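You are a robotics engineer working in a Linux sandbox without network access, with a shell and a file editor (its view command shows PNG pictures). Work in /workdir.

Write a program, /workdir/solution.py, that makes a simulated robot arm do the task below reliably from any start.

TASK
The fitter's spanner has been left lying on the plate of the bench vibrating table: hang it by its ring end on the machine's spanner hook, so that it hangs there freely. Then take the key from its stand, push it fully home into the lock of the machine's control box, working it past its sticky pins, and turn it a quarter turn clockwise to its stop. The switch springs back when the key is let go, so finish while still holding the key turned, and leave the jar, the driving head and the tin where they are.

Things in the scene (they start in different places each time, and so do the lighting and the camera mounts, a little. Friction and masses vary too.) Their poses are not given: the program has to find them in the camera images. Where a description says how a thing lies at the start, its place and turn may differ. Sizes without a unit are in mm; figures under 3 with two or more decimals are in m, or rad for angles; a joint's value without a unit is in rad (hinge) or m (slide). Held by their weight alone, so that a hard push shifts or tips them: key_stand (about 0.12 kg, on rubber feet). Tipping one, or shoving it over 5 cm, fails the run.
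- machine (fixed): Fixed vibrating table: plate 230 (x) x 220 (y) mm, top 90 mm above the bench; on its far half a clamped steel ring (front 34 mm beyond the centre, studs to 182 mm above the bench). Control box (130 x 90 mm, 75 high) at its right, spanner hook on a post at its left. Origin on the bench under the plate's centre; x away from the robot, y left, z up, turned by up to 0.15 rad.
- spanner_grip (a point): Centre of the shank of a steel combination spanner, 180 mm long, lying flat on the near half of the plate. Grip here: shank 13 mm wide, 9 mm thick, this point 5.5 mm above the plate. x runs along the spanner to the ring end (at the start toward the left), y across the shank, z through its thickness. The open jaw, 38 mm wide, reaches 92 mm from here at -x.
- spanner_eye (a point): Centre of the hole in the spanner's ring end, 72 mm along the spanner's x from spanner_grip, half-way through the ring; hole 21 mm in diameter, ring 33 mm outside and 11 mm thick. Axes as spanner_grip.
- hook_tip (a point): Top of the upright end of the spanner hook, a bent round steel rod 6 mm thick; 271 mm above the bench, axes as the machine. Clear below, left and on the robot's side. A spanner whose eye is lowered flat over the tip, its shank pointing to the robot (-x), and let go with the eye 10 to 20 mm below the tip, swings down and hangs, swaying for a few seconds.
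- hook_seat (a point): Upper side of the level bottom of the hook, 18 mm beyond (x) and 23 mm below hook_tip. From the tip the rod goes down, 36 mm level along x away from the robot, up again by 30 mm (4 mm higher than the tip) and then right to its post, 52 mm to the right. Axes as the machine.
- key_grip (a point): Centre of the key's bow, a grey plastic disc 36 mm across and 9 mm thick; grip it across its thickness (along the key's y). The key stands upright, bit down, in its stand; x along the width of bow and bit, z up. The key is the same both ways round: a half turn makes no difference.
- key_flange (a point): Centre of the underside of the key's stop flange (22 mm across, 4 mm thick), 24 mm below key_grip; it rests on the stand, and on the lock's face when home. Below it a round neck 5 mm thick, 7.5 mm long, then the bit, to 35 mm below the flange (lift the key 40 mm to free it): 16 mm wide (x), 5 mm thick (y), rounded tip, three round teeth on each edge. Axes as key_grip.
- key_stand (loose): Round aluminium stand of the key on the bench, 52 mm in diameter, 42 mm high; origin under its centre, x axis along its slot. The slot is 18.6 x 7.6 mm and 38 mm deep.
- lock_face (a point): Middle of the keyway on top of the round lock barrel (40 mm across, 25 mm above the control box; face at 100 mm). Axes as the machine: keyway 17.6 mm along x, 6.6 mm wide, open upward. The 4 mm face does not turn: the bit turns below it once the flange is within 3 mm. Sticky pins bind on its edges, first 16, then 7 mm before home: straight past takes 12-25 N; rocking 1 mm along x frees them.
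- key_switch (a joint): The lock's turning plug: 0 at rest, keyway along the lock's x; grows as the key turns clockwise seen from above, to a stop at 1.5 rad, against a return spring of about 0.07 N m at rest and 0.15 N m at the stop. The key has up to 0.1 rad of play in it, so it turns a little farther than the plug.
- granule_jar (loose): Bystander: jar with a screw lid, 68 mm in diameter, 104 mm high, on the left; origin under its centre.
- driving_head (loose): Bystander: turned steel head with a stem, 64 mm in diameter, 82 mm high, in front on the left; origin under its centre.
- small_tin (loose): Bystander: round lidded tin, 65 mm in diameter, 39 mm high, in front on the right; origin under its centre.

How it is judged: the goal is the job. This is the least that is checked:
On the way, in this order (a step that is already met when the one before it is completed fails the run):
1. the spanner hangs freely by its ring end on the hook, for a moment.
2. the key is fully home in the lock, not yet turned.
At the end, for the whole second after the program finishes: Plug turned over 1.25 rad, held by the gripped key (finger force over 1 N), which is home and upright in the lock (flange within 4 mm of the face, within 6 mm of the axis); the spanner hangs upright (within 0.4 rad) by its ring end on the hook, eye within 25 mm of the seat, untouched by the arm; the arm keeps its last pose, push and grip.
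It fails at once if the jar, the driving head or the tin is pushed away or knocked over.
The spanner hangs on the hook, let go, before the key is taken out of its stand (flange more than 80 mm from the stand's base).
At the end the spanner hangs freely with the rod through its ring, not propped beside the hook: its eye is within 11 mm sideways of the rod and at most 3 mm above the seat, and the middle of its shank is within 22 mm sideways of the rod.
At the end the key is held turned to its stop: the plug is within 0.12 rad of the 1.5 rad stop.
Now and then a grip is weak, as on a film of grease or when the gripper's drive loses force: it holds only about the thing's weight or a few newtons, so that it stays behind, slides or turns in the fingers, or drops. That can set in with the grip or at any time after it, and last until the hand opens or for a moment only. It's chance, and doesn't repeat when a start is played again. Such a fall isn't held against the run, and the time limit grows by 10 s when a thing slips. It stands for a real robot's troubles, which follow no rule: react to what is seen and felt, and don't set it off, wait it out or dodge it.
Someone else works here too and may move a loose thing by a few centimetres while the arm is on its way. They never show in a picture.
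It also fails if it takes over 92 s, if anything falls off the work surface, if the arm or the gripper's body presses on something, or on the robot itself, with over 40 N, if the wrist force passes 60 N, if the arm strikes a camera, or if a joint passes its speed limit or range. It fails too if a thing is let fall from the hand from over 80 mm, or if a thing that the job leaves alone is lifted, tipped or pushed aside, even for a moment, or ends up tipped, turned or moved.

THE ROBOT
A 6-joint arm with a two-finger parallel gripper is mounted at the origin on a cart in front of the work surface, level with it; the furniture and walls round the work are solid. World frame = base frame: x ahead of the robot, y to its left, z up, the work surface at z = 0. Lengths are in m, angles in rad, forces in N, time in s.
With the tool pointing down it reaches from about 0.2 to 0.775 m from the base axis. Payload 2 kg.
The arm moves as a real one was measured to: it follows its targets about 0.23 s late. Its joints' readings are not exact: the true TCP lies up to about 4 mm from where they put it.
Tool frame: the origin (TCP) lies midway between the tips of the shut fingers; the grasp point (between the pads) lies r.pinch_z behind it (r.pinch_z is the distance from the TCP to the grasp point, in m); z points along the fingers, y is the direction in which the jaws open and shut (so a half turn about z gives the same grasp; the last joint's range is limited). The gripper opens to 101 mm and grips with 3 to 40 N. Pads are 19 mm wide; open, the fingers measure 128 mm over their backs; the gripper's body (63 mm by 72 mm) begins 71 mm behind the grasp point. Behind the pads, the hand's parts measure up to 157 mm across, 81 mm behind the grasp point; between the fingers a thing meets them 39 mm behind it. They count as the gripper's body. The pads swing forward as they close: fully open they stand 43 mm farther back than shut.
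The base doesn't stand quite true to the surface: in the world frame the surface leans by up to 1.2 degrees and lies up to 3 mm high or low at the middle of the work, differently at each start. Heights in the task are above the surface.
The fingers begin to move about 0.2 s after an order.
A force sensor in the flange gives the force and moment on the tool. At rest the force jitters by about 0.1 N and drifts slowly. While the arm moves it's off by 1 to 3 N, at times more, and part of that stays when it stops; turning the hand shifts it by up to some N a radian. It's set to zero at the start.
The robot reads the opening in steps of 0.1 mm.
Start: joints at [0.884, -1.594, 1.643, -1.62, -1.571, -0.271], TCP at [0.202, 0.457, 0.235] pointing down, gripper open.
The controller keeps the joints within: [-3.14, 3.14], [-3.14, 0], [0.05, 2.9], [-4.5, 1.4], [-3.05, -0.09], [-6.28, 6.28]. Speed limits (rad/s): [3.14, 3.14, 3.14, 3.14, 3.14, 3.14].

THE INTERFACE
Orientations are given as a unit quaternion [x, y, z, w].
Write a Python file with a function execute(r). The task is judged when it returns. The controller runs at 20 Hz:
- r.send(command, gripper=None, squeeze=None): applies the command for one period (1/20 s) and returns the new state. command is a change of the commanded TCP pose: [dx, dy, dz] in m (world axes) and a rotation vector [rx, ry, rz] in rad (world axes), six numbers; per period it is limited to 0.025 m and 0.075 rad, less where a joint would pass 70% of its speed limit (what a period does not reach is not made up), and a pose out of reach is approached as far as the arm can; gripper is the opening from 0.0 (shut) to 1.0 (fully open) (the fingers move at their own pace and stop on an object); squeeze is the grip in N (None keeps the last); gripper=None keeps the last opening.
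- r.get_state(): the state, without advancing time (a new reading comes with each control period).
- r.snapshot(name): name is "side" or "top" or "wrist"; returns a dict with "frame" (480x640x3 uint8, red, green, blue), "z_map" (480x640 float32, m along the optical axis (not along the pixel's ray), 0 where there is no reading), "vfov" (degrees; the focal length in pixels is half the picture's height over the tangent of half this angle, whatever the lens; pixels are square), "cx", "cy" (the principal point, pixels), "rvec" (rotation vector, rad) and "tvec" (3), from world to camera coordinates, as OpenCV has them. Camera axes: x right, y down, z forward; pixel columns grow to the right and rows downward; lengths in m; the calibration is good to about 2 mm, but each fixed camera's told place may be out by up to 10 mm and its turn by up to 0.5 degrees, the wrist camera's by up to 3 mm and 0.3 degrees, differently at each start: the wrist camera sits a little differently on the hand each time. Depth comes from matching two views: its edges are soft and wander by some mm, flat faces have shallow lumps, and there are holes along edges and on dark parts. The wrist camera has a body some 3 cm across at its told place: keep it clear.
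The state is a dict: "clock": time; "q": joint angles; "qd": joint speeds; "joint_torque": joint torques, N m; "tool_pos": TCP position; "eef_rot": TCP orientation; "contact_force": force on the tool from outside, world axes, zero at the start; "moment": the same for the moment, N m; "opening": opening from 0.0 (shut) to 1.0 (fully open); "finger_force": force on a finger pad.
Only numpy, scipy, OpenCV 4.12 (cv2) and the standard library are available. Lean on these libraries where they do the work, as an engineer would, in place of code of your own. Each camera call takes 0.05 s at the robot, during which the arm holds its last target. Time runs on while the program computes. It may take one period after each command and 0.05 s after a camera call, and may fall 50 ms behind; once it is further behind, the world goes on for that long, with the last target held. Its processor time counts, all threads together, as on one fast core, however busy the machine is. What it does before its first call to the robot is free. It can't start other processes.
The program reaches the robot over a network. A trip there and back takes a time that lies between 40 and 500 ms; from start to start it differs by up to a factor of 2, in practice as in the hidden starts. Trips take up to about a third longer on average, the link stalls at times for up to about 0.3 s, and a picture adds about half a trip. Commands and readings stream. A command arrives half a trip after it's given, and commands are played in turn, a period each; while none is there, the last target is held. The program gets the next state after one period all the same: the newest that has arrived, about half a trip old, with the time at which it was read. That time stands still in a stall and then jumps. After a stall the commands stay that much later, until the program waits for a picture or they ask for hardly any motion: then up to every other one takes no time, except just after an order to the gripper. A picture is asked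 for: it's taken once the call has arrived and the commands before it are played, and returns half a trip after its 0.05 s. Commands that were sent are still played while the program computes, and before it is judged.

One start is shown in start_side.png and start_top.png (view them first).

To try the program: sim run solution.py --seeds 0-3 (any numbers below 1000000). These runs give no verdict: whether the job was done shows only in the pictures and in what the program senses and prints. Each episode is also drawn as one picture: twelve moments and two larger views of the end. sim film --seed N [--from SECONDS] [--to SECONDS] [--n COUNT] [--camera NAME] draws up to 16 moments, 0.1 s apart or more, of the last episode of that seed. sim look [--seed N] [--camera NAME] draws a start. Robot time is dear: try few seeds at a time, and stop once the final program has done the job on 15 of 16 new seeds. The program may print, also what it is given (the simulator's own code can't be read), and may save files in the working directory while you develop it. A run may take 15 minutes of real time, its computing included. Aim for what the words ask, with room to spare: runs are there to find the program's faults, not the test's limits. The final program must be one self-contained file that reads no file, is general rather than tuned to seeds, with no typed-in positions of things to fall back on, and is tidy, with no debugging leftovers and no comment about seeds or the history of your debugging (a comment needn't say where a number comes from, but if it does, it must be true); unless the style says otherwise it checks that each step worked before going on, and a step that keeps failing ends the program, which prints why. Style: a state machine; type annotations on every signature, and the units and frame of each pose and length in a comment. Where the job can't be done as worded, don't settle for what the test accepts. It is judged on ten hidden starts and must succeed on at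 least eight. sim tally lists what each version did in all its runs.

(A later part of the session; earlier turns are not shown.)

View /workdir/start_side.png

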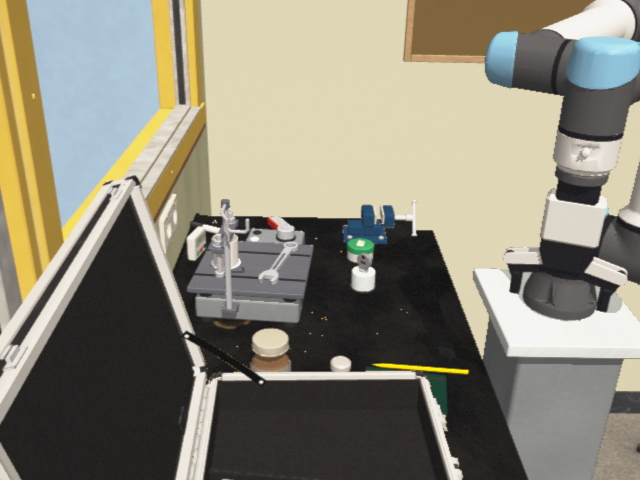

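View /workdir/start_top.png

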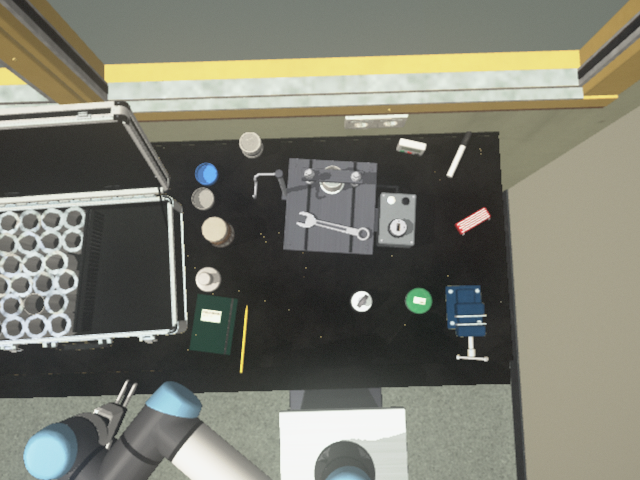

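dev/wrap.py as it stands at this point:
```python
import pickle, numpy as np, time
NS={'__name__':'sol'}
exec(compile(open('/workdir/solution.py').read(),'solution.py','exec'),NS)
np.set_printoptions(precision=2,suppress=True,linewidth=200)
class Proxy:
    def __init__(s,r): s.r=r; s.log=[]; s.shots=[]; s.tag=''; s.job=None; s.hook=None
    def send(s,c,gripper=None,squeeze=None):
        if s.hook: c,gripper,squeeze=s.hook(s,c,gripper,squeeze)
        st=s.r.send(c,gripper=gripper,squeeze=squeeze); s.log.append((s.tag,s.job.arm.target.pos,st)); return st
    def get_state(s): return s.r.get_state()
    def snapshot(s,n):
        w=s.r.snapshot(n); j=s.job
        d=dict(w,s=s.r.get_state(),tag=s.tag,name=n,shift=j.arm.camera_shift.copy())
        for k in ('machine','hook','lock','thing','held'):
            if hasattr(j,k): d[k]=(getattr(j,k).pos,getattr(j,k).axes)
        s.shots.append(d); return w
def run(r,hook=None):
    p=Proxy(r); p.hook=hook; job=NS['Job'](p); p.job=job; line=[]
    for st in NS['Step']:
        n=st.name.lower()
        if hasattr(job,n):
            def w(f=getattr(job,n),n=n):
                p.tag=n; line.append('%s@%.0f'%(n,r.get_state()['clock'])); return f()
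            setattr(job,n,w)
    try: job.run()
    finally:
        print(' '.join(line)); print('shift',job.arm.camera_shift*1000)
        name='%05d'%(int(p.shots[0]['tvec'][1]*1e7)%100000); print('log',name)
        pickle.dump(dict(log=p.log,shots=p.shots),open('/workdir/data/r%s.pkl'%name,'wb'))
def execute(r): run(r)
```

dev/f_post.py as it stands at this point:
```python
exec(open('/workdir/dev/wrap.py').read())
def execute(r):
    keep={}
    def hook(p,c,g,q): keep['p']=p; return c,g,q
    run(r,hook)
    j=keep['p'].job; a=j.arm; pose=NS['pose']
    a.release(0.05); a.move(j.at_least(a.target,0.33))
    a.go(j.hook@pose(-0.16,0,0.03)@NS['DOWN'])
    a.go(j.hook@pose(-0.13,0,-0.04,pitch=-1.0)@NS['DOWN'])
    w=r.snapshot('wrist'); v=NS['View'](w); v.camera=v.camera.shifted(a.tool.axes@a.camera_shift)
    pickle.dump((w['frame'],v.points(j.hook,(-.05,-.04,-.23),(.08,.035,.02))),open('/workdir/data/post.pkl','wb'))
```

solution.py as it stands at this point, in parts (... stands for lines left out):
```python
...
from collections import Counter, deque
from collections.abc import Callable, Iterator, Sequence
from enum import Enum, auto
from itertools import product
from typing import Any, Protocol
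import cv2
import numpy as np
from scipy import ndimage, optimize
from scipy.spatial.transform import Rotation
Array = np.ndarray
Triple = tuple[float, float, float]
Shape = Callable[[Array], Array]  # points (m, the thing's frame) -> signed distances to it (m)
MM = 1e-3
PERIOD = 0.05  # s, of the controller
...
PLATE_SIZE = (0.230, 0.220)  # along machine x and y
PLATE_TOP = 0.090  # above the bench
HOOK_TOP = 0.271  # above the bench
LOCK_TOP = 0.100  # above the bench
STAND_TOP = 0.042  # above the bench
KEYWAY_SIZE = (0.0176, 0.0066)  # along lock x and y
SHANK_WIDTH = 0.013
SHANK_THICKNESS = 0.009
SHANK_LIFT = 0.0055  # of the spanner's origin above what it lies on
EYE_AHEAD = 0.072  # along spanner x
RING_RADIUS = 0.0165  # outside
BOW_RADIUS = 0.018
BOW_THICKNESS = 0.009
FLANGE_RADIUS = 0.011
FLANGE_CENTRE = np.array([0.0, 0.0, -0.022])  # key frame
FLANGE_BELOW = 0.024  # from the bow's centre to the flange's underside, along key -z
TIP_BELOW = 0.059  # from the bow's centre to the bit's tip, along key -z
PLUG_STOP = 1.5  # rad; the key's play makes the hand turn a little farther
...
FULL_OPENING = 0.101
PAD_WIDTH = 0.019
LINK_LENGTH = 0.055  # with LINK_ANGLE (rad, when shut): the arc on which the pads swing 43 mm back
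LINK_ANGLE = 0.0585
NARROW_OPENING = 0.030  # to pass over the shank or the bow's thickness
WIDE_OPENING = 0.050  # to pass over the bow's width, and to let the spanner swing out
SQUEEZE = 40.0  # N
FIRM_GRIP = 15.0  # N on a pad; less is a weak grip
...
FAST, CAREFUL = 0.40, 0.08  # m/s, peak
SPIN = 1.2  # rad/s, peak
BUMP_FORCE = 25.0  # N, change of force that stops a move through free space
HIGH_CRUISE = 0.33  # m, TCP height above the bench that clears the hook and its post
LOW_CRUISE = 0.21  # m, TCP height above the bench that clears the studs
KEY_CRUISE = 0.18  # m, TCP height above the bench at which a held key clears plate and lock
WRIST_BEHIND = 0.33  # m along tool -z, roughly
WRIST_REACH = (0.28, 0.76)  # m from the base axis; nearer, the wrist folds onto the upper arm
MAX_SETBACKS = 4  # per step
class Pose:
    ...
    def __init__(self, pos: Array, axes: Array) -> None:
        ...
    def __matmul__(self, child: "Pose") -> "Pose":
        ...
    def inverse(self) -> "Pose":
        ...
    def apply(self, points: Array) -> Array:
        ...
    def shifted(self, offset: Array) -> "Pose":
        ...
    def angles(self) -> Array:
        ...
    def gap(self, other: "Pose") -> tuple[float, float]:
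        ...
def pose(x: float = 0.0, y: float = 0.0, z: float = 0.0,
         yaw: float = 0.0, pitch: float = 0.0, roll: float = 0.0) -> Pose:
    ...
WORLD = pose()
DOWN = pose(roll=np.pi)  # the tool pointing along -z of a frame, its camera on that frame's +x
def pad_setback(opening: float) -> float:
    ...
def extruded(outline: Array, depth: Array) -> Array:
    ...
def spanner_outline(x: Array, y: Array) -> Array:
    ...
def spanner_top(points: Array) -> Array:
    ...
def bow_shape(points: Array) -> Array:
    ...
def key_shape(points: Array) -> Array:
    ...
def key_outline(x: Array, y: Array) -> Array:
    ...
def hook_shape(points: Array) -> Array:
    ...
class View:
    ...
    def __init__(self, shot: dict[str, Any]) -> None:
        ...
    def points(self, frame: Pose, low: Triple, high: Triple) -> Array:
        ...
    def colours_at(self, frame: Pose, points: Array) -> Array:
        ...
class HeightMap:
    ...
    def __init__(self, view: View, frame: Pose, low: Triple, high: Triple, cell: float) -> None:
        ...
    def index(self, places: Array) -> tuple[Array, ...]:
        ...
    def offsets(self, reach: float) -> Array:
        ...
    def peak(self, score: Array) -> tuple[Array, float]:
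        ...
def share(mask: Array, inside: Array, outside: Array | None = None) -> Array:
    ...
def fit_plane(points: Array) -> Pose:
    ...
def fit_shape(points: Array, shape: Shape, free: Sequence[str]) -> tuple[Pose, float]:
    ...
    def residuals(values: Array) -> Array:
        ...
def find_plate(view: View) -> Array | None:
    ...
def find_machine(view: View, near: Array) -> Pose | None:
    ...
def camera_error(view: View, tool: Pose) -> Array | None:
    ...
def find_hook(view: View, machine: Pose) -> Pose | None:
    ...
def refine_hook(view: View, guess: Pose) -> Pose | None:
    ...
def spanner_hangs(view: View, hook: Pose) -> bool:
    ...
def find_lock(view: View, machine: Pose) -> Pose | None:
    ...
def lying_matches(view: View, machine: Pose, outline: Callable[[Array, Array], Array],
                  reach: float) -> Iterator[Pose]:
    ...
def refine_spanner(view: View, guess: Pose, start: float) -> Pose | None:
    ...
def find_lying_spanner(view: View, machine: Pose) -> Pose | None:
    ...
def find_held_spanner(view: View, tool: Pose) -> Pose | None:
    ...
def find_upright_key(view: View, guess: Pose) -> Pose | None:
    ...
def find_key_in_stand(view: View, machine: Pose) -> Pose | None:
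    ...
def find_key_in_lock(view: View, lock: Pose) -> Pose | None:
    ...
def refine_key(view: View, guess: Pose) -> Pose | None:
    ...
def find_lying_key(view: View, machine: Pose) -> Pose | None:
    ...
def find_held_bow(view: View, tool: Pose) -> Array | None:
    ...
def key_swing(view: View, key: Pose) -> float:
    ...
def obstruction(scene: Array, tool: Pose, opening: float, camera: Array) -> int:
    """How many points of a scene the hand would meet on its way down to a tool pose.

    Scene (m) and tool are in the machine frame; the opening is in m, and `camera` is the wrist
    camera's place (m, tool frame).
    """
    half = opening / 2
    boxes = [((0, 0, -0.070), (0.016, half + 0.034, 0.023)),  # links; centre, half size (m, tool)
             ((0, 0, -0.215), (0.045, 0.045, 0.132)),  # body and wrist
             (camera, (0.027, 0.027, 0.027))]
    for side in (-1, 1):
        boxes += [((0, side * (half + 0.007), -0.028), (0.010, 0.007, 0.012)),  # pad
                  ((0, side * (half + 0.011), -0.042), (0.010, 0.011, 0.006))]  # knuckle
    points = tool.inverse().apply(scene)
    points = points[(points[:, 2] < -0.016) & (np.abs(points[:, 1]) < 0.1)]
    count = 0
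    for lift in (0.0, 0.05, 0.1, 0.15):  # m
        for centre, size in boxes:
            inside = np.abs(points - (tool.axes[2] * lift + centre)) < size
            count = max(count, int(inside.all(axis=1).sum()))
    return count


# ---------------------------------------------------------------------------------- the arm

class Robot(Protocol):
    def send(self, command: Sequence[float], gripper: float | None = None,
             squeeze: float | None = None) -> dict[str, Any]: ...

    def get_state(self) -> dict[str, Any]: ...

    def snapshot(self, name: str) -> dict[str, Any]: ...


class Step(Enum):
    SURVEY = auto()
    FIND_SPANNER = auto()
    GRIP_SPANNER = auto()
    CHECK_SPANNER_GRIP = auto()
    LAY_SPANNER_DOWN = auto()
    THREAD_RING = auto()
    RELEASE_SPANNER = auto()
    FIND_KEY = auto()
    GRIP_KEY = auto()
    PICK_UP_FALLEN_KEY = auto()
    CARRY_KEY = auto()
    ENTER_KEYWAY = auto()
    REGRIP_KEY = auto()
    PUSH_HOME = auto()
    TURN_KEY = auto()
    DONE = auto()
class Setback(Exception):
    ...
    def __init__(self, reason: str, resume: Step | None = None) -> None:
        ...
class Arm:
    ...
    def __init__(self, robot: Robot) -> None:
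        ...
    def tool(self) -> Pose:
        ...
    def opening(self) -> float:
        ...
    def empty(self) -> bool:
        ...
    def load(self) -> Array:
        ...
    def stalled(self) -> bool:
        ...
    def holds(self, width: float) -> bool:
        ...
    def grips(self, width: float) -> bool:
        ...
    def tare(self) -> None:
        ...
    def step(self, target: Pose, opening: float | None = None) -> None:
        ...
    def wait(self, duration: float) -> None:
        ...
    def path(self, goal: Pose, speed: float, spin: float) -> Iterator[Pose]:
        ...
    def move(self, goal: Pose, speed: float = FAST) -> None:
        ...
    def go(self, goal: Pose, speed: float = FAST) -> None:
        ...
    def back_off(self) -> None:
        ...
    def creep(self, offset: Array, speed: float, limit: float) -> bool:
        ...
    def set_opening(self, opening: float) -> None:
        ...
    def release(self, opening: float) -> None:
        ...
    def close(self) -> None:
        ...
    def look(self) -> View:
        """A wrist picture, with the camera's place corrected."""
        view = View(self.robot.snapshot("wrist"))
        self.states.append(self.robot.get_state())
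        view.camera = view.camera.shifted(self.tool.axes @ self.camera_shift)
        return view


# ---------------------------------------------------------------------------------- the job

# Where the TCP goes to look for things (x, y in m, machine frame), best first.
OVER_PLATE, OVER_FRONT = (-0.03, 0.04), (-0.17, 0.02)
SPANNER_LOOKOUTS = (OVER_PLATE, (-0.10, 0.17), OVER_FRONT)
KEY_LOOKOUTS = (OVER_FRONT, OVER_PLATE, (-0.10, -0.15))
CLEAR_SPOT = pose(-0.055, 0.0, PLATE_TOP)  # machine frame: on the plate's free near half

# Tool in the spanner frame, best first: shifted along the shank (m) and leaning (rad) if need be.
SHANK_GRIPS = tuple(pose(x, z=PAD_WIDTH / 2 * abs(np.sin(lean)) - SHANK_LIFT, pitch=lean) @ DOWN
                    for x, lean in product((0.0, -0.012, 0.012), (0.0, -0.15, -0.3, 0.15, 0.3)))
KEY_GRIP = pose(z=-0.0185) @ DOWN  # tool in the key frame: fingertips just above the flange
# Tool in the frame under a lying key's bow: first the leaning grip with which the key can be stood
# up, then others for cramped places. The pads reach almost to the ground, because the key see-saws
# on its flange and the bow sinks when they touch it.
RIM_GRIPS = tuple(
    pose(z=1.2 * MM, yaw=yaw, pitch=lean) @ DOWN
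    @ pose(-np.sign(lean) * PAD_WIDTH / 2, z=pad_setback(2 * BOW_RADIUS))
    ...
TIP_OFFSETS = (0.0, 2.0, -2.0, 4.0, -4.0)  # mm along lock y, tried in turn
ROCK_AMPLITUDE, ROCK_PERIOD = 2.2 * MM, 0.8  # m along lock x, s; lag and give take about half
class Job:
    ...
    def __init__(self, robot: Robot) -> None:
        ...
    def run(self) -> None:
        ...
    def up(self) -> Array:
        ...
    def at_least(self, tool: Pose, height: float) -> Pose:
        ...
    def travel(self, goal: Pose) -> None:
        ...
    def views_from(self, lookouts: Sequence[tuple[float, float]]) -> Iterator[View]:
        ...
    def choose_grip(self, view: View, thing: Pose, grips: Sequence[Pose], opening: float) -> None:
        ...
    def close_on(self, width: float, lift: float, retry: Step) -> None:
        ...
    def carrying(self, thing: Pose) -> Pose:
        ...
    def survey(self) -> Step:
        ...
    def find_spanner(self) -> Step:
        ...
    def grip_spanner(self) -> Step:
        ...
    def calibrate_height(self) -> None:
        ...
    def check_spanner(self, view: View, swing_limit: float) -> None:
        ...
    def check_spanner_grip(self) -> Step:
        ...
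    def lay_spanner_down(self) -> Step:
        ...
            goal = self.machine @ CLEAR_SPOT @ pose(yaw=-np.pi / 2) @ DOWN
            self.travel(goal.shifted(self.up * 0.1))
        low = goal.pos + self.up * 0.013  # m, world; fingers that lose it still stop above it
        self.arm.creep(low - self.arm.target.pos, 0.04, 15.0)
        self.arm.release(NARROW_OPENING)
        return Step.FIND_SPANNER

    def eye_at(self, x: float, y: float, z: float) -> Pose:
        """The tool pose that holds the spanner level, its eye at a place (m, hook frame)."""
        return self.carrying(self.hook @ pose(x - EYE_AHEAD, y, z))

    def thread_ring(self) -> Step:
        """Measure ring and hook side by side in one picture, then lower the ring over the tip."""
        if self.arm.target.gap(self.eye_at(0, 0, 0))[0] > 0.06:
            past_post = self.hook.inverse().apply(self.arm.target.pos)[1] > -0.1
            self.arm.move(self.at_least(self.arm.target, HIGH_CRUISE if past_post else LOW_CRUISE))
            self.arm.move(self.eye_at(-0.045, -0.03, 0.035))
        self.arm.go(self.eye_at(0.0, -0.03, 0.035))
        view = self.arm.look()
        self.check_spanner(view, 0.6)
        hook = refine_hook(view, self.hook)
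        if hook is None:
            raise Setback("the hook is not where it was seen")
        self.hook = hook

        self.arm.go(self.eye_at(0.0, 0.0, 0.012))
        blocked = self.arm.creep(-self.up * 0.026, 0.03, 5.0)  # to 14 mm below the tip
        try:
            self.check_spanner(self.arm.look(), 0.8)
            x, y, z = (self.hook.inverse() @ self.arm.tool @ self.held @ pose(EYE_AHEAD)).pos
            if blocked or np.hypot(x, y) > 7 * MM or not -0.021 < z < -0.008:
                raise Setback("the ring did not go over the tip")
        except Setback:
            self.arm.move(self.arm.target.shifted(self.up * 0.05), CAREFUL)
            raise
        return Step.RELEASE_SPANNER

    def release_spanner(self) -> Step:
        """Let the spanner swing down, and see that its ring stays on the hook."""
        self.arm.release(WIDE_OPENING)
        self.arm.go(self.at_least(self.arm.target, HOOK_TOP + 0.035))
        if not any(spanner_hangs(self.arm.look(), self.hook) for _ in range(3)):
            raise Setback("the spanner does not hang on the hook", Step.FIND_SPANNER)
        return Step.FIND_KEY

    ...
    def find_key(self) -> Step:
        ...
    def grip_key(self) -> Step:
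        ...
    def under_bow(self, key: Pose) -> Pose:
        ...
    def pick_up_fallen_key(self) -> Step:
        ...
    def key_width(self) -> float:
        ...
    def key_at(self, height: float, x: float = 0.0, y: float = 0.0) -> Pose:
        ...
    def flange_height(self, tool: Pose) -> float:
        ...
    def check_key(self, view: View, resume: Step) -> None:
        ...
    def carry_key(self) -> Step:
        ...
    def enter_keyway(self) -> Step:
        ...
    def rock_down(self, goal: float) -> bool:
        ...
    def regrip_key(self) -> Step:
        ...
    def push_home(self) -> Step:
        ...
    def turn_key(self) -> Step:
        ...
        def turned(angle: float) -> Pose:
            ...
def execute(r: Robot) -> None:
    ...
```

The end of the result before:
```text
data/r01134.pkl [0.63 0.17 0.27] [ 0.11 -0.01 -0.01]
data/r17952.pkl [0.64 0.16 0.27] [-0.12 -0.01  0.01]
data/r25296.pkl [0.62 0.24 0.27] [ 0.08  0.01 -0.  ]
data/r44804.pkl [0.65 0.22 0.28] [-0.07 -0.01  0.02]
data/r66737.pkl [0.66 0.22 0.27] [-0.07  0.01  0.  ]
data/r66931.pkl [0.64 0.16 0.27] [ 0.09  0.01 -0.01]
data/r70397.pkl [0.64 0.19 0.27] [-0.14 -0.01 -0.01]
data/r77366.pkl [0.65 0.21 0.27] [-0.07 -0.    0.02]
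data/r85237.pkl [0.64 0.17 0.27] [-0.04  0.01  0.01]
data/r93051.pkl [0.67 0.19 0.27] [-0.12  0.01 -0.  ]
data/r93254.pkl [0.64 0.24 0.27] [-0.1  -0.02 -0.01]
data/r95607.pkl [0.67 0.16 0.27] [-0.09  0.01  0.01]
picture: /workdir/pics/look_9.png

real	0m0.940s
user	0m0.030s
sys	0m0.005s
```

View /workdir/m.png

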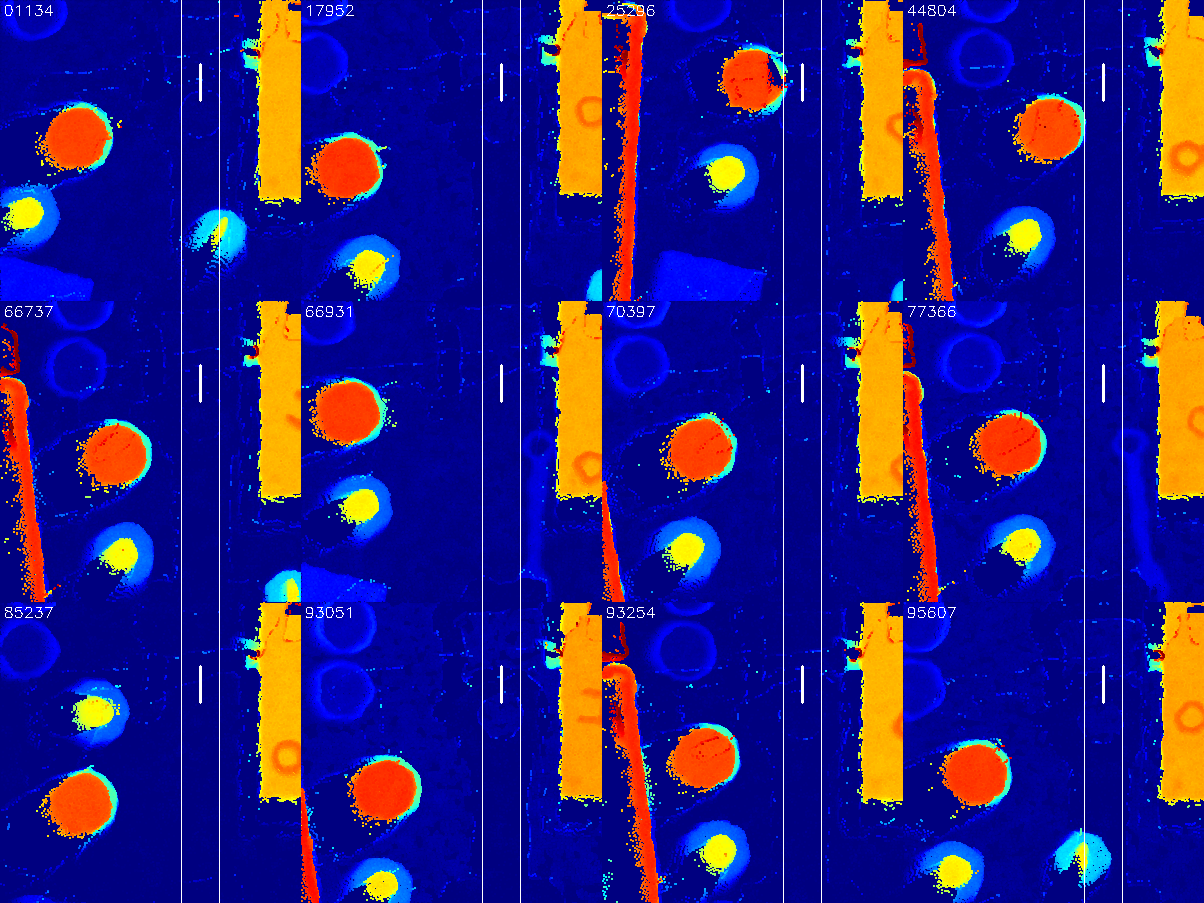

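```bash
cd /workdir && cat > dev/arc.py <<'E'
exec(open('dev/ld.py').read())
a,r,n=np.meshgrid(np.linspace(0,2*np.pi,48),[10.5,13.5,16.5],np.linspace(-5.5,5.5,7))
ring=np.column_stack([(r*np.cos(a)).ravel(),(r*np.sin(a)).ravel(),n.ravel()])*MM
def clear(x,z,t): return hook_shape(pose(x*MM,0,z*MM,pitch=-t).apply(ring)).min()/MM
for t in np.arange(0,1.5,0.1):
    xs=np.arange(-6,14,.5); zs=np.arange(-34,-10,.5)
    C=np.array([[clear(x,z,t) for z in zs] for x in xs]); i,j=np.unravel_index(C.argmax(),C.shape)
    u=t/1.2
    x,z=9*u*u if u<1 else 9,-14-11*min(u,1)**0.7
    print('%.1f best (%.1f %.1f) %.1f'%(t,xs[i],zs[j],C.max()), '| fixed(4,-22): %.1f (5,-21) %.1f (6,-20) %.1f'%(clear(4,-22,t),clear(5,-21,t),clear(6,-20,t)))
E
python3 dev/arc.py
python3 - <<'E'
import pickle,cv2,numpy as np
d=pickle.load(open('/workdir/data/post.pkl','rb'))
print(type(d), d.keys() if hasattr(d,'keys') else len(d))
sh=pickle.load(open('/workdir/data/r25296.pkl','rb'))
for w in sh['shots']: print(w['tag'],w['s']['q'],w['s']['tool_pos'])
E
cat dev/f_post.py | tail -20
```

```text
0.0 best (-0.5 -10.5) 7.0 | fixed(4,-22): -2.7 (5,-21) -2.5 (6,-20) -2.5
0.1 best (0.0 -11.5) 6.9 | fixed(4,-22): -2.9 (5,-21) -2.4 (6,-20) -1.4
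0.2 best (0.0 -13.0) 6.2 | fixed(4,-22): -2.3 (5,-21) -1.3 (6,-20) -0.3
0.3 best (0.0 -11.0) 5.4 | fixed(4,-22): -1.2 (5,-21) -0.2 (6,-20) 0.1
0.4 best (0.0 -11.5) 4.5 | fixed(4,-22): 0.0 (5,-21) 1.0 (6,-20) -0.3
0.5 best (0.5 -19.0) 3.7 | fixed(4,-22): 1.2 (5,-21) 0.8 (6,-20) -0.5
0.6 best (1.0 -20.5) 3.6 | fixed(4,-22): 2.0 (5,-21) 0.6 (6,-20) -0.7
0.7 best (2.0 -22.0) 3.4 | fixed(4,-22): 1.9 (5,-21) 0.6 (6,-20) -0.7
0.8 best (3.0 -23.0) 3.3 | fixed(4,-22): 1.9 (5,-21) 0.5 (6,-20) -0.9
0.9 best (4.5 -24.5) 3.3 | fixed(4,-22): 1.9 (5,-21) 0.6 (6,-20) -0.7
1.0 best (5.5 -25.0) 3.5 | fixed(4,-22): 2.0 (5,-21) 0.7 (6,-20) -0.7
1.1 best (7.5 -26.0) 3.9 | fixed(4,-22): 0.9 (5,-21) 0.8 (6,-20) -0.4
1.2 best (9.5 -26.0) 4.8 | fixed(4,-22): -0.3 (5,-21) 0.7 (6,-20) -0.2
1.3 best (11.5 -26.0) 5.6 | fixed(4,-22): -1.5 (5,-21) -0.5 (6,-20) 0.2
1.4 best (13.5 -26.0) 6.4 | fixed(4,-22): -2.6 (5,-21) -1.6 (6,-20) -0.6
<class 'tuple'> 2
survey [ 0.883704 -1.5939    1.6434   -1.6203   -1.5708   -0.271296] [0.20194667 0.45739576 0.23499387]
survey [-0.047304 -1.262064  1.015764 -1.324488 -1.5708   -0.047436] [0.61495859 0.10503712 0.32998434]
survey [-0.047352 -1.26198   1.01562  -1.32444  -1.5708   -0.047376] [0.61499588 0.10500607 0.3299975 ]
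find_spanner [-0.040596 -1.255524  1.007916 -1.31808  -1.576056 -0.117156] [0.61498622 0.10737527 0.32912728]
grip_spanner [-0.120732 -1.296696  1.619184 -1.888788 -1.578012 -1.684008] [0.59691948 0.06013905 0.1139643 ]
check_spanner_grip [-0.12192  -1.295172  1.615668 -1.886028 -1.575168 -1.682328] [0.5977149  0.06029665 0.11444832]
thread_ring [ 0.1239   -1.388784  1.255872 -1.440888 -1.575576  0.044412] [0.5457671  0.20139754 0.29973653]
thread_ring [ 0.1743   -1.383804  1.376076 -1.568328 -1.575972  0.094272] [0.54113338 0.22959542 0.25065871]
release_spanner [ 0.174684 -1.372668  1.223448 -1.427364 -1.575984  0.094656] [0.54151525 0.22988209 0.30505484]
find_key [-0.117444 -1.613628  1.416972 -1.369452 -1.576452 -0.194196] [0.47696119 0.07675505 0.33024661]
grip_key [-0.07176  -1.67184   2.087028 -1.98102  -1.576224  0.288132] [0.42258045 0.10215445 0.09372996]
carry_key [-0.399468 -1.334424  1.5318   -1.765212 -1.577532 -0.47622 ] [ 0.5882746  -0.10533627  0.16552839]
find_key [-0.117636 -1.613664  1.417092 -1.369536 -1.57644  -0.194424] [0.47696759 0.07666849 0.33021364]
pick_up_fallen_key [-0.746448 -2.080224  2.503404 -1.993476 -1.578132 -0.786828] [ 0.27284923 -0.07317848  0.03951757]
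pick_up_fallen_key [-0.740712 -2.081964  2.499084 -1.987236 -1.578192 -0.748656] [ 0.27344555 -0.07180489  0.04130747]
find_key [-0.11766  -1.613844  1.417248 -1.3695   -1.576452 -0.194412] [0.47688726 0.07666272 0.33021842]
pick_up_fallen_key [-0.236412 -1.644168  2.451432 -3.139812 -1.387308 -0.195972] [0.56923557 0.0632863  0.13541884]
carry_key [ 0.013008 -1.206864  1.66344  -2.077428 -2.420952 -1.645116] [ 0.61547599 -0.10858732  0.17255611]
regrip_key [-0.378828 -1.277712  1.416108 -1.705368 -1.577832 -0.455784] [ 0.6152179  -0.1031898   0.18192992]
push_home [-0.362976 -1.187496  1.479732 -1.80084  -1.606344 -0.438564] [ 0.61681705 -0.10360903  0.10536996]
exec(open('/workdir/dev/wrap.py').read())
def execute(r):
    keep={}
    def hook(p,c,g,q): keep['p']=p; return c,g,q
    run(r,hook)
    j=keep['p'].job; a=j.arm; pose=NS['pose']
    a.release(0.05); a.move(j.at_least(a.target,0.33))
    a.go(j.hook@pose(-0.16,0,0.03)@NS['DOWN'])
    a.go(j.hook@pose(-0.13,0,-0.04,pitch=-1.0)@NS['DOWN'])
    w=r.snapshot('wrist'); v=NS['View'](w); v.camera=v.camera.shifted(a.tool.axes@a.camera_shift)
    pickle.dump((w['frame'],v.points(j.hook,(-.05,-.04,-.23),(.08,.035,.02))),open('/workdir/data/post.pkl','wb'))
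```

```bash
cd /workdir && cp solution.py dev/v13.py && cat dev/ed.py && cat dev/lg.py && python3 - <<'E'
import sys; sys.path.insert(0,'dev')
from ed import edit
edit(
("    THREAD_RING = auto()\n","    THREAD_RING = auto()\n    LOWER_SHANK = auto()\n"),
("KEY_GRIP = pose(z=-0.0185)", '''# The way of the eye round the hook's near corner as the shank sinks, 3 mm clear all round.
CORNER_TILT = (0.0, 0.5, 0.8, 1.0, 1.2)  # rad below level
CORNER_X = (0.0, 0.0005, 0.003, 0.0055, 0.0095)  # m, hook frame
CORNER_Z = (-0.014, -0.019, -0.023, -0.025, -0.026)  # m, hook frame
HAND_TILT = 1.25  # rad from upright, at most, for the range of the wrist
KEY_GRIP = pose(z=-0.0185)'''),
('''    def eye_at(self, x: float, y: float, z: float) -> Pose:
        """The tool pose that holds the spanner level, its eye at a place (m, hook frame)."""
        return self.carrying(self.hook @ pose(x - EYE_AHEAD, y, z))
''','''    def eye_at(self, x: float, y: float, z: float, tilt: float = 0.0) -> Pose:
        """The tool pose with the eye at a place (m, hook frame), the shank tilted down (rad)."""
        return self.carrying(self.hook @ pose(x, y, z, pitch=-tilt) @ pose(-EYE_AHEAD))
'''),
('''        return Step.RELEASE_SPANNER

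''','''        return Step.LOWER_SHANK

    def lower_shank(self) -> Step:
        """Ease the ring round the hook's corner until the spanner is nearly plumb, or binds.

        Let go while level, it would swing wide enough to strike the jar or the driving head.
        """
        def tilted(tilt: float) -> Pose:
            x, z = (np.interp(tilt, CORNER_TILT, way) for way in (CORNER_X, CORNER_Z))
            return self.eye_at(x, 0.0, z, tilt)

        tool = self.hook.inverse() @ self.arm.target
        start, hand = -(tool @ self.held).angles()[1], -(tool @ DOWN).angles()[1]  # rad of tilt
        end = min(CORNER_TILT[-1], start + HAND_TILT - hand)
        self.arm.tare()
        self.arm.move(tilted(start), CAREFUL)
        for t in np.linspace(0, 1, 60)[1:]:
            if np.linalg.norm(self.arm.load[:3]) > 15.0:
                break
            self.arm.step(tilted(start + (end - start) * t * t * (3 - 2 * t)))
        self.arm.wait(0.2)
        return Step.RELEASE_SPANNER

'''),
('''"""Let the spanner swing down, and see that its ring stays on the hook."""''','''"""Let go, and see from above that the ring stays on the hook."""'''),
("self.arm.go(self.at_least(self.arm.target, HOOK_TOP + 0.035))","self.arm.go(self.hook @ pose(-EYE_AHEAD, 0.0, 0.035) @ DOWN)"),
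)
E
sim run dev/wrap.py --seeds 210
```

```text
def edit(*pairs):
    s=open('/workdir/solution.py').read()
    for a,b in pairs:
        if isinstance(a,tuple):
            i=s.index(a[0]); j=s.index(a[1],i); s=s[:i]+b+s[j:]
        else:
            assert s.count(a)==1,(s.count(a),a); s=s.replace(a,b)
    open('/workdir/solution.py','w').write(s)
import sys; sys.path.insert(0,'dev')
from u import *
np.set_printoptions(precision=2,suppress=True,linewidth=200)
d=pickle.load(open('data/r%s.pkl'%sys.argv[1],'rb')); t0,t1,k=float(sys.argv[2]),float(sys.argv[3]),int(sys.argv[4])
for tag,p,s in d['log'][::k]:
    if t0<=s['clock']<=t1: print(tag[:9],'%.2f'%s['clock'],np.round(p*1000,1),np.round((s['tool_pos']-p)*1000,1),'%.3f'%R.from_quat(s['eef_rot']).as_euler('ZYX')[0],np.round(s['contact_force'],1),'%.2f %.1f %.1f'%(s['moment'][2],s['opening']*101,s['finger_force']))
seed 210: ran (53.63 s, 0.29 s of it while the program computed)
  peaks (forces smoothed over 0.04 s; joint_speed as a share of its limit): {'wrist_N': 14.81, 'joint_speed': 0.7}
  printed:
    Done: the spanner hangs on the hook and the key is held at its stop.
    survey@0 find_spanner@4 grip_spanner@5 check_spanner_grip@12 thread_ring@13 lower_shank@19 release_spanner@23 find_key@28 grip_key@30 carry_key@35 enter_keyway@38 push_home@41 turn_key@47
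    shift [ 1.82 -2.11 -0.1 ]
    log 75106
seed 210 drawn, picture: /workdir/pics/film_43_210.png
1 run
```

```bash
cd /workdir && cat > dev/low.py <<'E'
exec(open('dev/ld.py').read())
d=pickle.load(open('data/r%s.pkl'%sys.argv[1],'rb')); k=int(sys.argv[2]) if len(sys.argv)>2 else 3
tr=[w for w in d['shots'] if w['tag']=='thread_ring']; w=[w for w in d['shots'] if w['tag']=='release_spanner'][-1]
hook,held=G(w,'hook'),G(w,'held'); P('held1',G(tr[-1],'held')); P('held2',held)
L=[l for l in d['log'] if l[0] in('lower_shank','release_spanner')]; f0=L[0][2]['contact_force']
for tag,p,s in L[::k]:
    e=hook.inverse()@tool({'s':s})@held@pose(EYE_AHEAD); t=-e.angles()[1]
    print(tag[:5],'%.2f tilt %.2f'%(s['clock'],t),e.pos*1000,'plan %.1f %.1f'%(1e3*np.interp(t,S.CORNER_TILT,S.CORNER_X),1e3*np.interp(t,S.CORNER_TILT,S.CORNER_Z)),(np.array(s['contact_force'])-f0)@hook.axes,'%.0f'%(s['opening']*101),np.array(s['q']),'%.2f'%np.abs(s['qd']).max())
E
python3 dev/low.py 75106; sim film --seed 210 --from 21.5 --to 26 --n 16 --camera side; sim tally | tail -1
```

```text
held1 (array([-0.24,  0.64, -4.79]), array([ -0.14,   0.51, 314.16]))
held2 (array([-0.31,  0.36, -5.  ]), array([   0.22,    0.74, -314.16]))
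lower 19.46 tilt 0.00 [ -0.15   0.01 -13.74] plan 0.0 -14.0 [0. 0. 0.] 13 [ 0.13 -1.34  1.32 -1.55 -1.58  0.09] 0.00
lower 19.61 tilt 0.00 [ -0.14   0.01 -13.86] plan 0.0 -14.0 [0.2  0.01 0.21] 13 [ 0.13 -1.34  1.32 -1.55 -1.58  0.09] 0.02
lower 19.76 tilt 0.00 [ -0.07  -0.01 -14.14] plan 0.0 -14.0 [-0.04  0.01  0.37] 13 [ 0.13 -1.34  1.32 -1.55 -1.58  0.08] 0.06
lower 19.91 tilt 0.01 [  0.01  -0.   -14.38] plan 0.0 -14.1 [-0.31 -0.03  0.45] 13 [ 0.13 -1.35  1.34 -1.57 -1.58  0.08] 0.19
lower 20.06 tilt 0.04 [  0.13  -0.02 -14.68] plan 0.0 -14.4 [ 0.22 -0.21  0.22] 13 [ 0.13 -1.37  1.38 -1.61 -1.58  0.08] 0.35
lower 20.21 tilt 0.08 [  0.29  -0.01 -15.11] plan 0.1 -14.8 [ 0.31  0.32 -0.14] 13 [ 0.13 -1.4   1.43 -1.67 -1.58  0.09] 0.50
lower 20.36 tilt 0.13 [  0.5    0.02 -15.68] plan 0.1 -15.3 [ 0.04 -0.29  1.01] 13 [ 0.14 -1.43  1.5  -1.76 -1.59  0.09] 0.64
lower 20.51 tilt 0.19 [  0.77   0.04 -16.41] plan 0.2 -15.9 [0.13 0.73 0.93] 13 [ 0.14 -1.47  1.58 -1.86 -1.6   0.09] 0.75
lower 20.66 tilt 0.26 [  1.07   0.08 -17.24] plan 0.3 -16.6 [ 1.04  0.71 -0.08] 13 [ 0.14 -1.51  1.67 -1.99 -1.6   0.09] 0.86
lower 20.81 tilt 0.34 [  1.4    0.12 -18.2 ] plan 0.3 -17.4 [ 0.01 -0.58  0.74] 13 [ 0.15 -1.55  1.76 -2.12 -1.61  0.09] 0.96
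lower 20.96 tilt 0.43 [  1.77   0.16 -19.23] plan 0.4 -18.3 [ 0.33 -1.35  0.81] 13 [ 0.15 -1.58  1.86 -2.27 -1.62  0.09] 1.04
lower 21.11 tilt 0.52 [  2.43   0.21 -20.43] plan 0.6 -19.2 [ 0.13 -0.57  1.42] 13 [ 0.16 -1.6   1.95 -2.44 -1.63  0.09] 1.12
lower 21.26 tilt 0.61 [  3.32   0.26 -21.76] plan 1.4 -20.4 [ 0.66 -0.3   1.42] 13 [ 0.16 -1.61  2.04 -2.61 -1.64  0.09] 1.18
lower 21.41 tilt 0.70 [  4.23   0.3  -23.11] plan 2.1 -21.6 [ 1.14 -0.4  -0.06] 13 [ 0.17 -1.6   2.13 -2.79 -1.66  0.09] 1.22
lower 21.56 tilt 0.79 [  5.13   0.32 -24.21] plan 2.9 -22.8 [0.75 1.21 1.05] 13 [ 0.17 -1.57  2.2  -2.97 -1.67  0.08] 1.24
lower 21.71 tilt 0.87 [  6.03   0.33 -25.08] plan 3.9 -23.7 [0.52 0.74 1.35] 13 [ 0.18 -1.53  2.25 -3.16 -1.68  0.08] 1.21
lower 21.86 tilt 0.95 [  6.83   0.3  -25.71] plan 4.9 -24.5 [ 0.37 -0.6   1.46] 13 [ 0.18 -1.47  2.3  -3.33 -1.68  0.07] 1.14
lower 22.01 tilt 1.02 [  7.65   0.25 -26.06] plan 5.9 -25.1 [-0.22 -0.68  1.12] 13 [ 0.18 -1.41  2.33 -3.5  -1.69  0.06] 1.01
lower 22.16 tilt 1.08 [  8.42   0.19 -26.24] plan 7.1 -25.4 [ 0.36 -0.2   1.52] 13 [ 0.18 -1.35  2.35 -3.64 -1.7   0.06] 0.85
lower 22.31 tilt 1.13 [  9.     0.13 -26.39] plan 8.1 -25.6 [ 0.1  -0.34  2.33] 13 [ 0.19 -1.3   2.36 -3.75 -1.7   0.05] 0.66
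lower 22.46 tilt 1.17 [  9.36   0.07 -26.53] plan 8.8 -25.8 [ 0.62 -0.06  1.62] 13 [ 0.19 -1.26  2.36 -3.83 -1.7   0.05] 0.44
lower 22.61 tilt 1.19 [  9.5    0.03 -26.65] plan 9.2 -25.9 [ 0.44 -0.2   2.07] 13 [ 0.19 -1.23  2.36 -3.88 -1.7   0.04] 0.20
relea 22.76 tilt 1.20 [  9.5    0.01 -26.56] plan 9.4 -26.0 [-0.   -0.01  1.71] 13 [ 0.19 -1.22  2.36 -3.9  -1.7   0.04] 0.07
relea 22.91 tilt 1.20 [  9.49   0.01 -26.51] plan 9.5 -26.0 [-0.03 -0.08  1.52] 14 [ 0.19 -1.22  2.36 -3.9  -1.7   0.04] 0.02
relea 23.06 tilt 1.20 [  9.5   -0.   -26.04] plan 9.5 -26.0 [ 0.35 -0.08  3.78] 31 [ 0.19 -1.22  2.36 -3.91 -1.7   0.04] 0.01
relea 23.21 tilt 1.20 [  9.5    0.01 -26.01] plan 9.5 -26.0 [ 0.43 -0.11  4.33] 50 [ 0.19 -1.22  2.36 -3.91 -1.7   0.04] 0.00
relea 23.36 tilt 1.20 [  9.5  -0.  -26. ] plan 9.5 -26.0 [ 0.61 -0.16  3.82] 50 [ 0.19 -1.22  2.36 -3.91 -1.7   0.04] 0.00
relea 23.51 tilt 1.19 [  9.71  -0.06 -25.79] plan 9.4 -26.0 [ 0.69 -0.09  3.66] 50 [ 0.19 -1.23  2.36 -3.89 -1.7   0.04] 0.33
relea 23.66 tilt 1.15 [ 11.15   0.12 -22.91] plan 8.5 -25.8 [ 0.24 -2.22  2.7 ] 50 [ 0.19 -1.28  2.35 -3.79 -1.7   0.05] 1.07
relea 23.81 tilt 1.07 [ 14.49   0.51 -16.59] plan 6.8 -25.3 [ 1.15 -1.07  2.76] 50 [ 0.18 -1.38  2.32 -3.57 -1.7   0.06] 1.76
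relea 23.96 tilt 0.95 [18.28  0.94 -8.57] plan 4.9 -24.5 [-0.79  0.2   2.06] 50 [ 0.18 -1.49  2.25 -3.28 -1.69  0.07] 2.06
relea 24.11 tilt 0.82 [21.07  1.18 -0.33] plan 3.2 -23.2 [ 1.44 -0.29  3.12] 50 [ 0.17 -1.56  2.15 -2.96 -1.67  0.08] 2.16
relea 24.26 tilt 0.66 [22.24  1.22  7.96] plan 1.9 -21.2 [-0.34 -0.93  3.56] 50 [ 0.17 -1.59  2.   -2.64 -1.65  0.08] 2.19
relea 24.41 tilt 0.50 [21.15  1.03 16.4 ] plan 0.5 -19.1 [ 0.29 -1.84  1.63] 50 [ 0.16 -1.58  1.82 -2.31 -1.63  0.09] 2.08
relea 24.56 tilt 0.35 [17.45  0.63 24.29] plan 0.3 -17.5 [0.66 0.5  3.22] 50 [ 0.15 -1.53  1.64 -2.02 -1.62  0.09] 1.78
relea 24.71 tilt 0.22 [12.42  0.19 30.63] plan 0.2 -16.2 [1.45 0.72 2.76] 50 [ 0.14 -1.47  1.47 -1.79 -1.6   0.09] 1.33
relea 24.86 tilt 0.13 [ 7.89 -0.15 34.82] plan 0.1 -15.3 [0.63 1.19 2.38] 50 [ 0.14 -1.42  1.35 -1.63 -1.59  0.09] 0.75
relea 25.01 tilt 0.09 [ 5.18 -0.33 36.68] plan 0.1 -14.9 [ 0.73 -0.24  1.6 ] 50 [ 0.13 -1.39  1.29 -1.56 -1.59  0.09] 0.27
relea 25.16 tilt 0.07 [ 4.07 -0.36 37.33] plan 0.1 -14.7 [0.51 0.26 2.39] 50 [ 0.13 -1.38  1.27 -1.53 -1.58  0.09] 0.08
relea 25.31 tilt 0.07 [ 3.71 -0.35 37.52] plan 0.1 -14.7 [ 0.19 -0.76  1.91] 50 [ 0.13 -1.38  1.27 -1.53 -1.58  0.09] 0.02
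relea 25.46 tilt 0.07 [ 3.61 -0.35 37.58] plan 0.1 -14.7 [ 0.16 -0.33  1.65] 50 [ 0.13 -1.38  1.27 -1.52 -1.58  0.09] 0.01
relea 25.61 tilt 0.07 [ 3.58 -0.35 37.59] plan 0.1 -14.7 [ 0.15 -0.04  1.87] 50 [ 0.13 -1.38  1.27 -1.52 -1.58  0.09] 0.00
relea 25.76 tilt 0.07 [ 3.57 -0.35 37.6 ] plan 0.1 -14.7 [0.11 0.01 1.75] 50 [ 0.13 -1.38  1.27 -1.52 -1.58  0.09] 0.00
relea 25.91 tilt 0.07 [ 3.57 -0.36 37.6 ] plan 0.1 -14.7 [0.21 0.02 1.75] 50 [ 0.13 -1.38  1.27 -1.52 -1.58  0.09] 0.00
relea 26.06 tilt 0.07 [ 3.57 -0.36 37.6 ] plan 0.1 -14.7 [ 0.29 -0.28  1.8 ] 50 [ 0.13 -1.38  1.27 -1.52 -1.58  0.09] 0.00
relea 26.21 tilt 0.08 [ 4.15 -0.35 38.3 ] plan 0.1 -14.8 [ 0.27 -0.01  1.47] 50 [ 0.13 -1.38  1.27 -1.53 -1.58  0.09] 0.23
relea 26.36 tilt 0.11 [ 5.91 -0.28 41.9 ] plan 0.1 -15.1 [ 0.23 -0.06  2.17] 50 [ 0.14 -1.4   1.3  -1.57 -1.59  0.09] 0.22
relea 26.51 tilt 0.12 [ 6.77 -0.25 43.87] plan 0.1 -15.2 [-0.23 -0.63  1.7 ] 50 [ 0.14 -1.41  1.32 -1.6  -1.59  0.09] 0.08
relea 26.66 tilt 0.13 [ 7.07 -0.26 44.42] plan 0.1 -15.3 [0.2  0.27 1.8 ] 50 [ 0.14 -1.42  1.32 -1.6  -1.59  0.09] 0.02
relea 26.81 tilt 0.13 [ 7.17 -0.26 44.58] plan 0.1 -15.3 [-0.02 -0.27  1.8 ] 50 [ 0.14 -1.42  1.33 -1.61 -1.59  0.09] 0.01
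relea 26.96 tilt 0.13 [ 7.2  -0.27 44.62] plan 0.1 -15.3 [ 0.04 -0.14  1.46] 50 [ 0.14 -1.42  1.33 -1.61 -1.59  0.09] 0.00
relea 27.11 tilt 0.13 [ 7.21 -0.26 44.63] plan 0.1 -15.3 [ 0.01 -0.01  1.72] 50 [ 0.14 -1.42  1.33 -1.61 -1.59  0.09] 0.00
relea 27.26 tilt 0.13 [ 7.19 -0.27 44.62] plan 0.1 -15.3 [-0.14 -0.24  1.58] 50 [ 0.14 -1.42  1.33 -1.61 -1.59  0.09] 0.01
relea 27.41 tilt 0.11 [ 5.6  -0.24 43.72] plan 0.1 -15.1 [-0.86  0.32  1.99] 50 [ 0.14 -1.4   1.3  -1.57 -1.59  0.09] 0.60
relea 27.56 tilt 0.05 [ 2.68 -0.44 41.8 ] plan 0.0 -14.5 [ 0.25 -1.28  1.78] 50 [ 0.13 -1.36  1.22 -1.48 -1.58  0.09] 0.45
relea 27.71 tilt 0.02 [ 0.77 -0.53 40.9 ] plan 0.0 -14.2 [-0.03  0.05  1.06] 50 [ 0.13 -1.34  1.19 -1.43 -1.58  0.09] 0.16
relea 27.86 tilt 0.01 [ 0.03 -0.53 40.61] plan 0.0 -14.1 [0.08 0.04 1.83] 50 [ 0.13 -1.34  1.18 -1.42 -1.58  0.09] 0.05
picture: /workdir/pics/part_33_210.png
The program as it stands hasn't run.
```

View /workdir/pics/part_33_210.png

```bash
cd /workdir && sim tally | tail -3; sim film --seed 210 --from 22.8 --to 23.4 --n 4 --camera side
```

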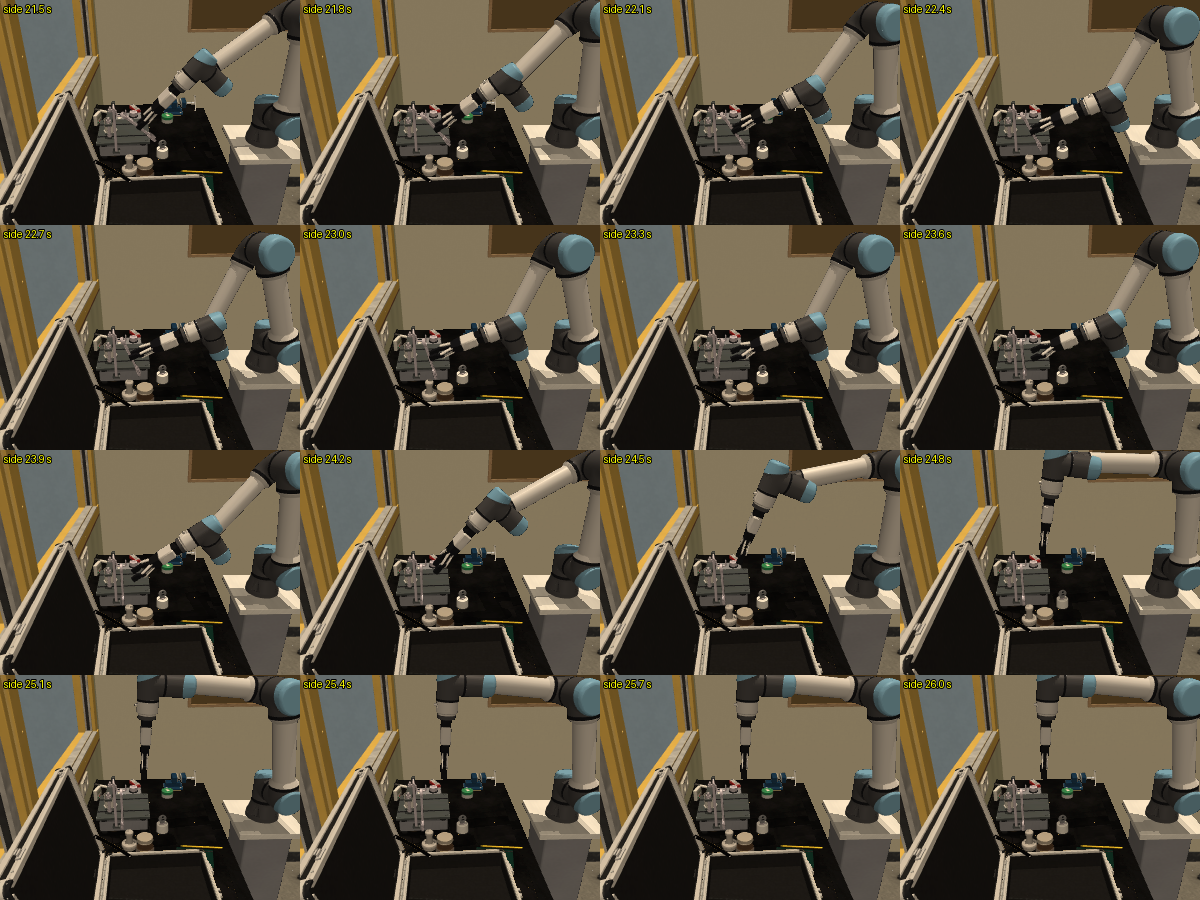

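```text
version 13, solution.py: 16 runs, on seeds 200-215; peak wrist force 20 N, highest fall 22 mm, largest shift of a thing to be left alone 8 mm
version 14, dev/wrap.py: 1 runs, on seeds 210; peak wrist force 15 N, highest fall 2 mm, largest shift of a thing to be left alone 0 mm
The program as it stands hasn't run.
picture: /workdir/pics/part_34_210.png
```

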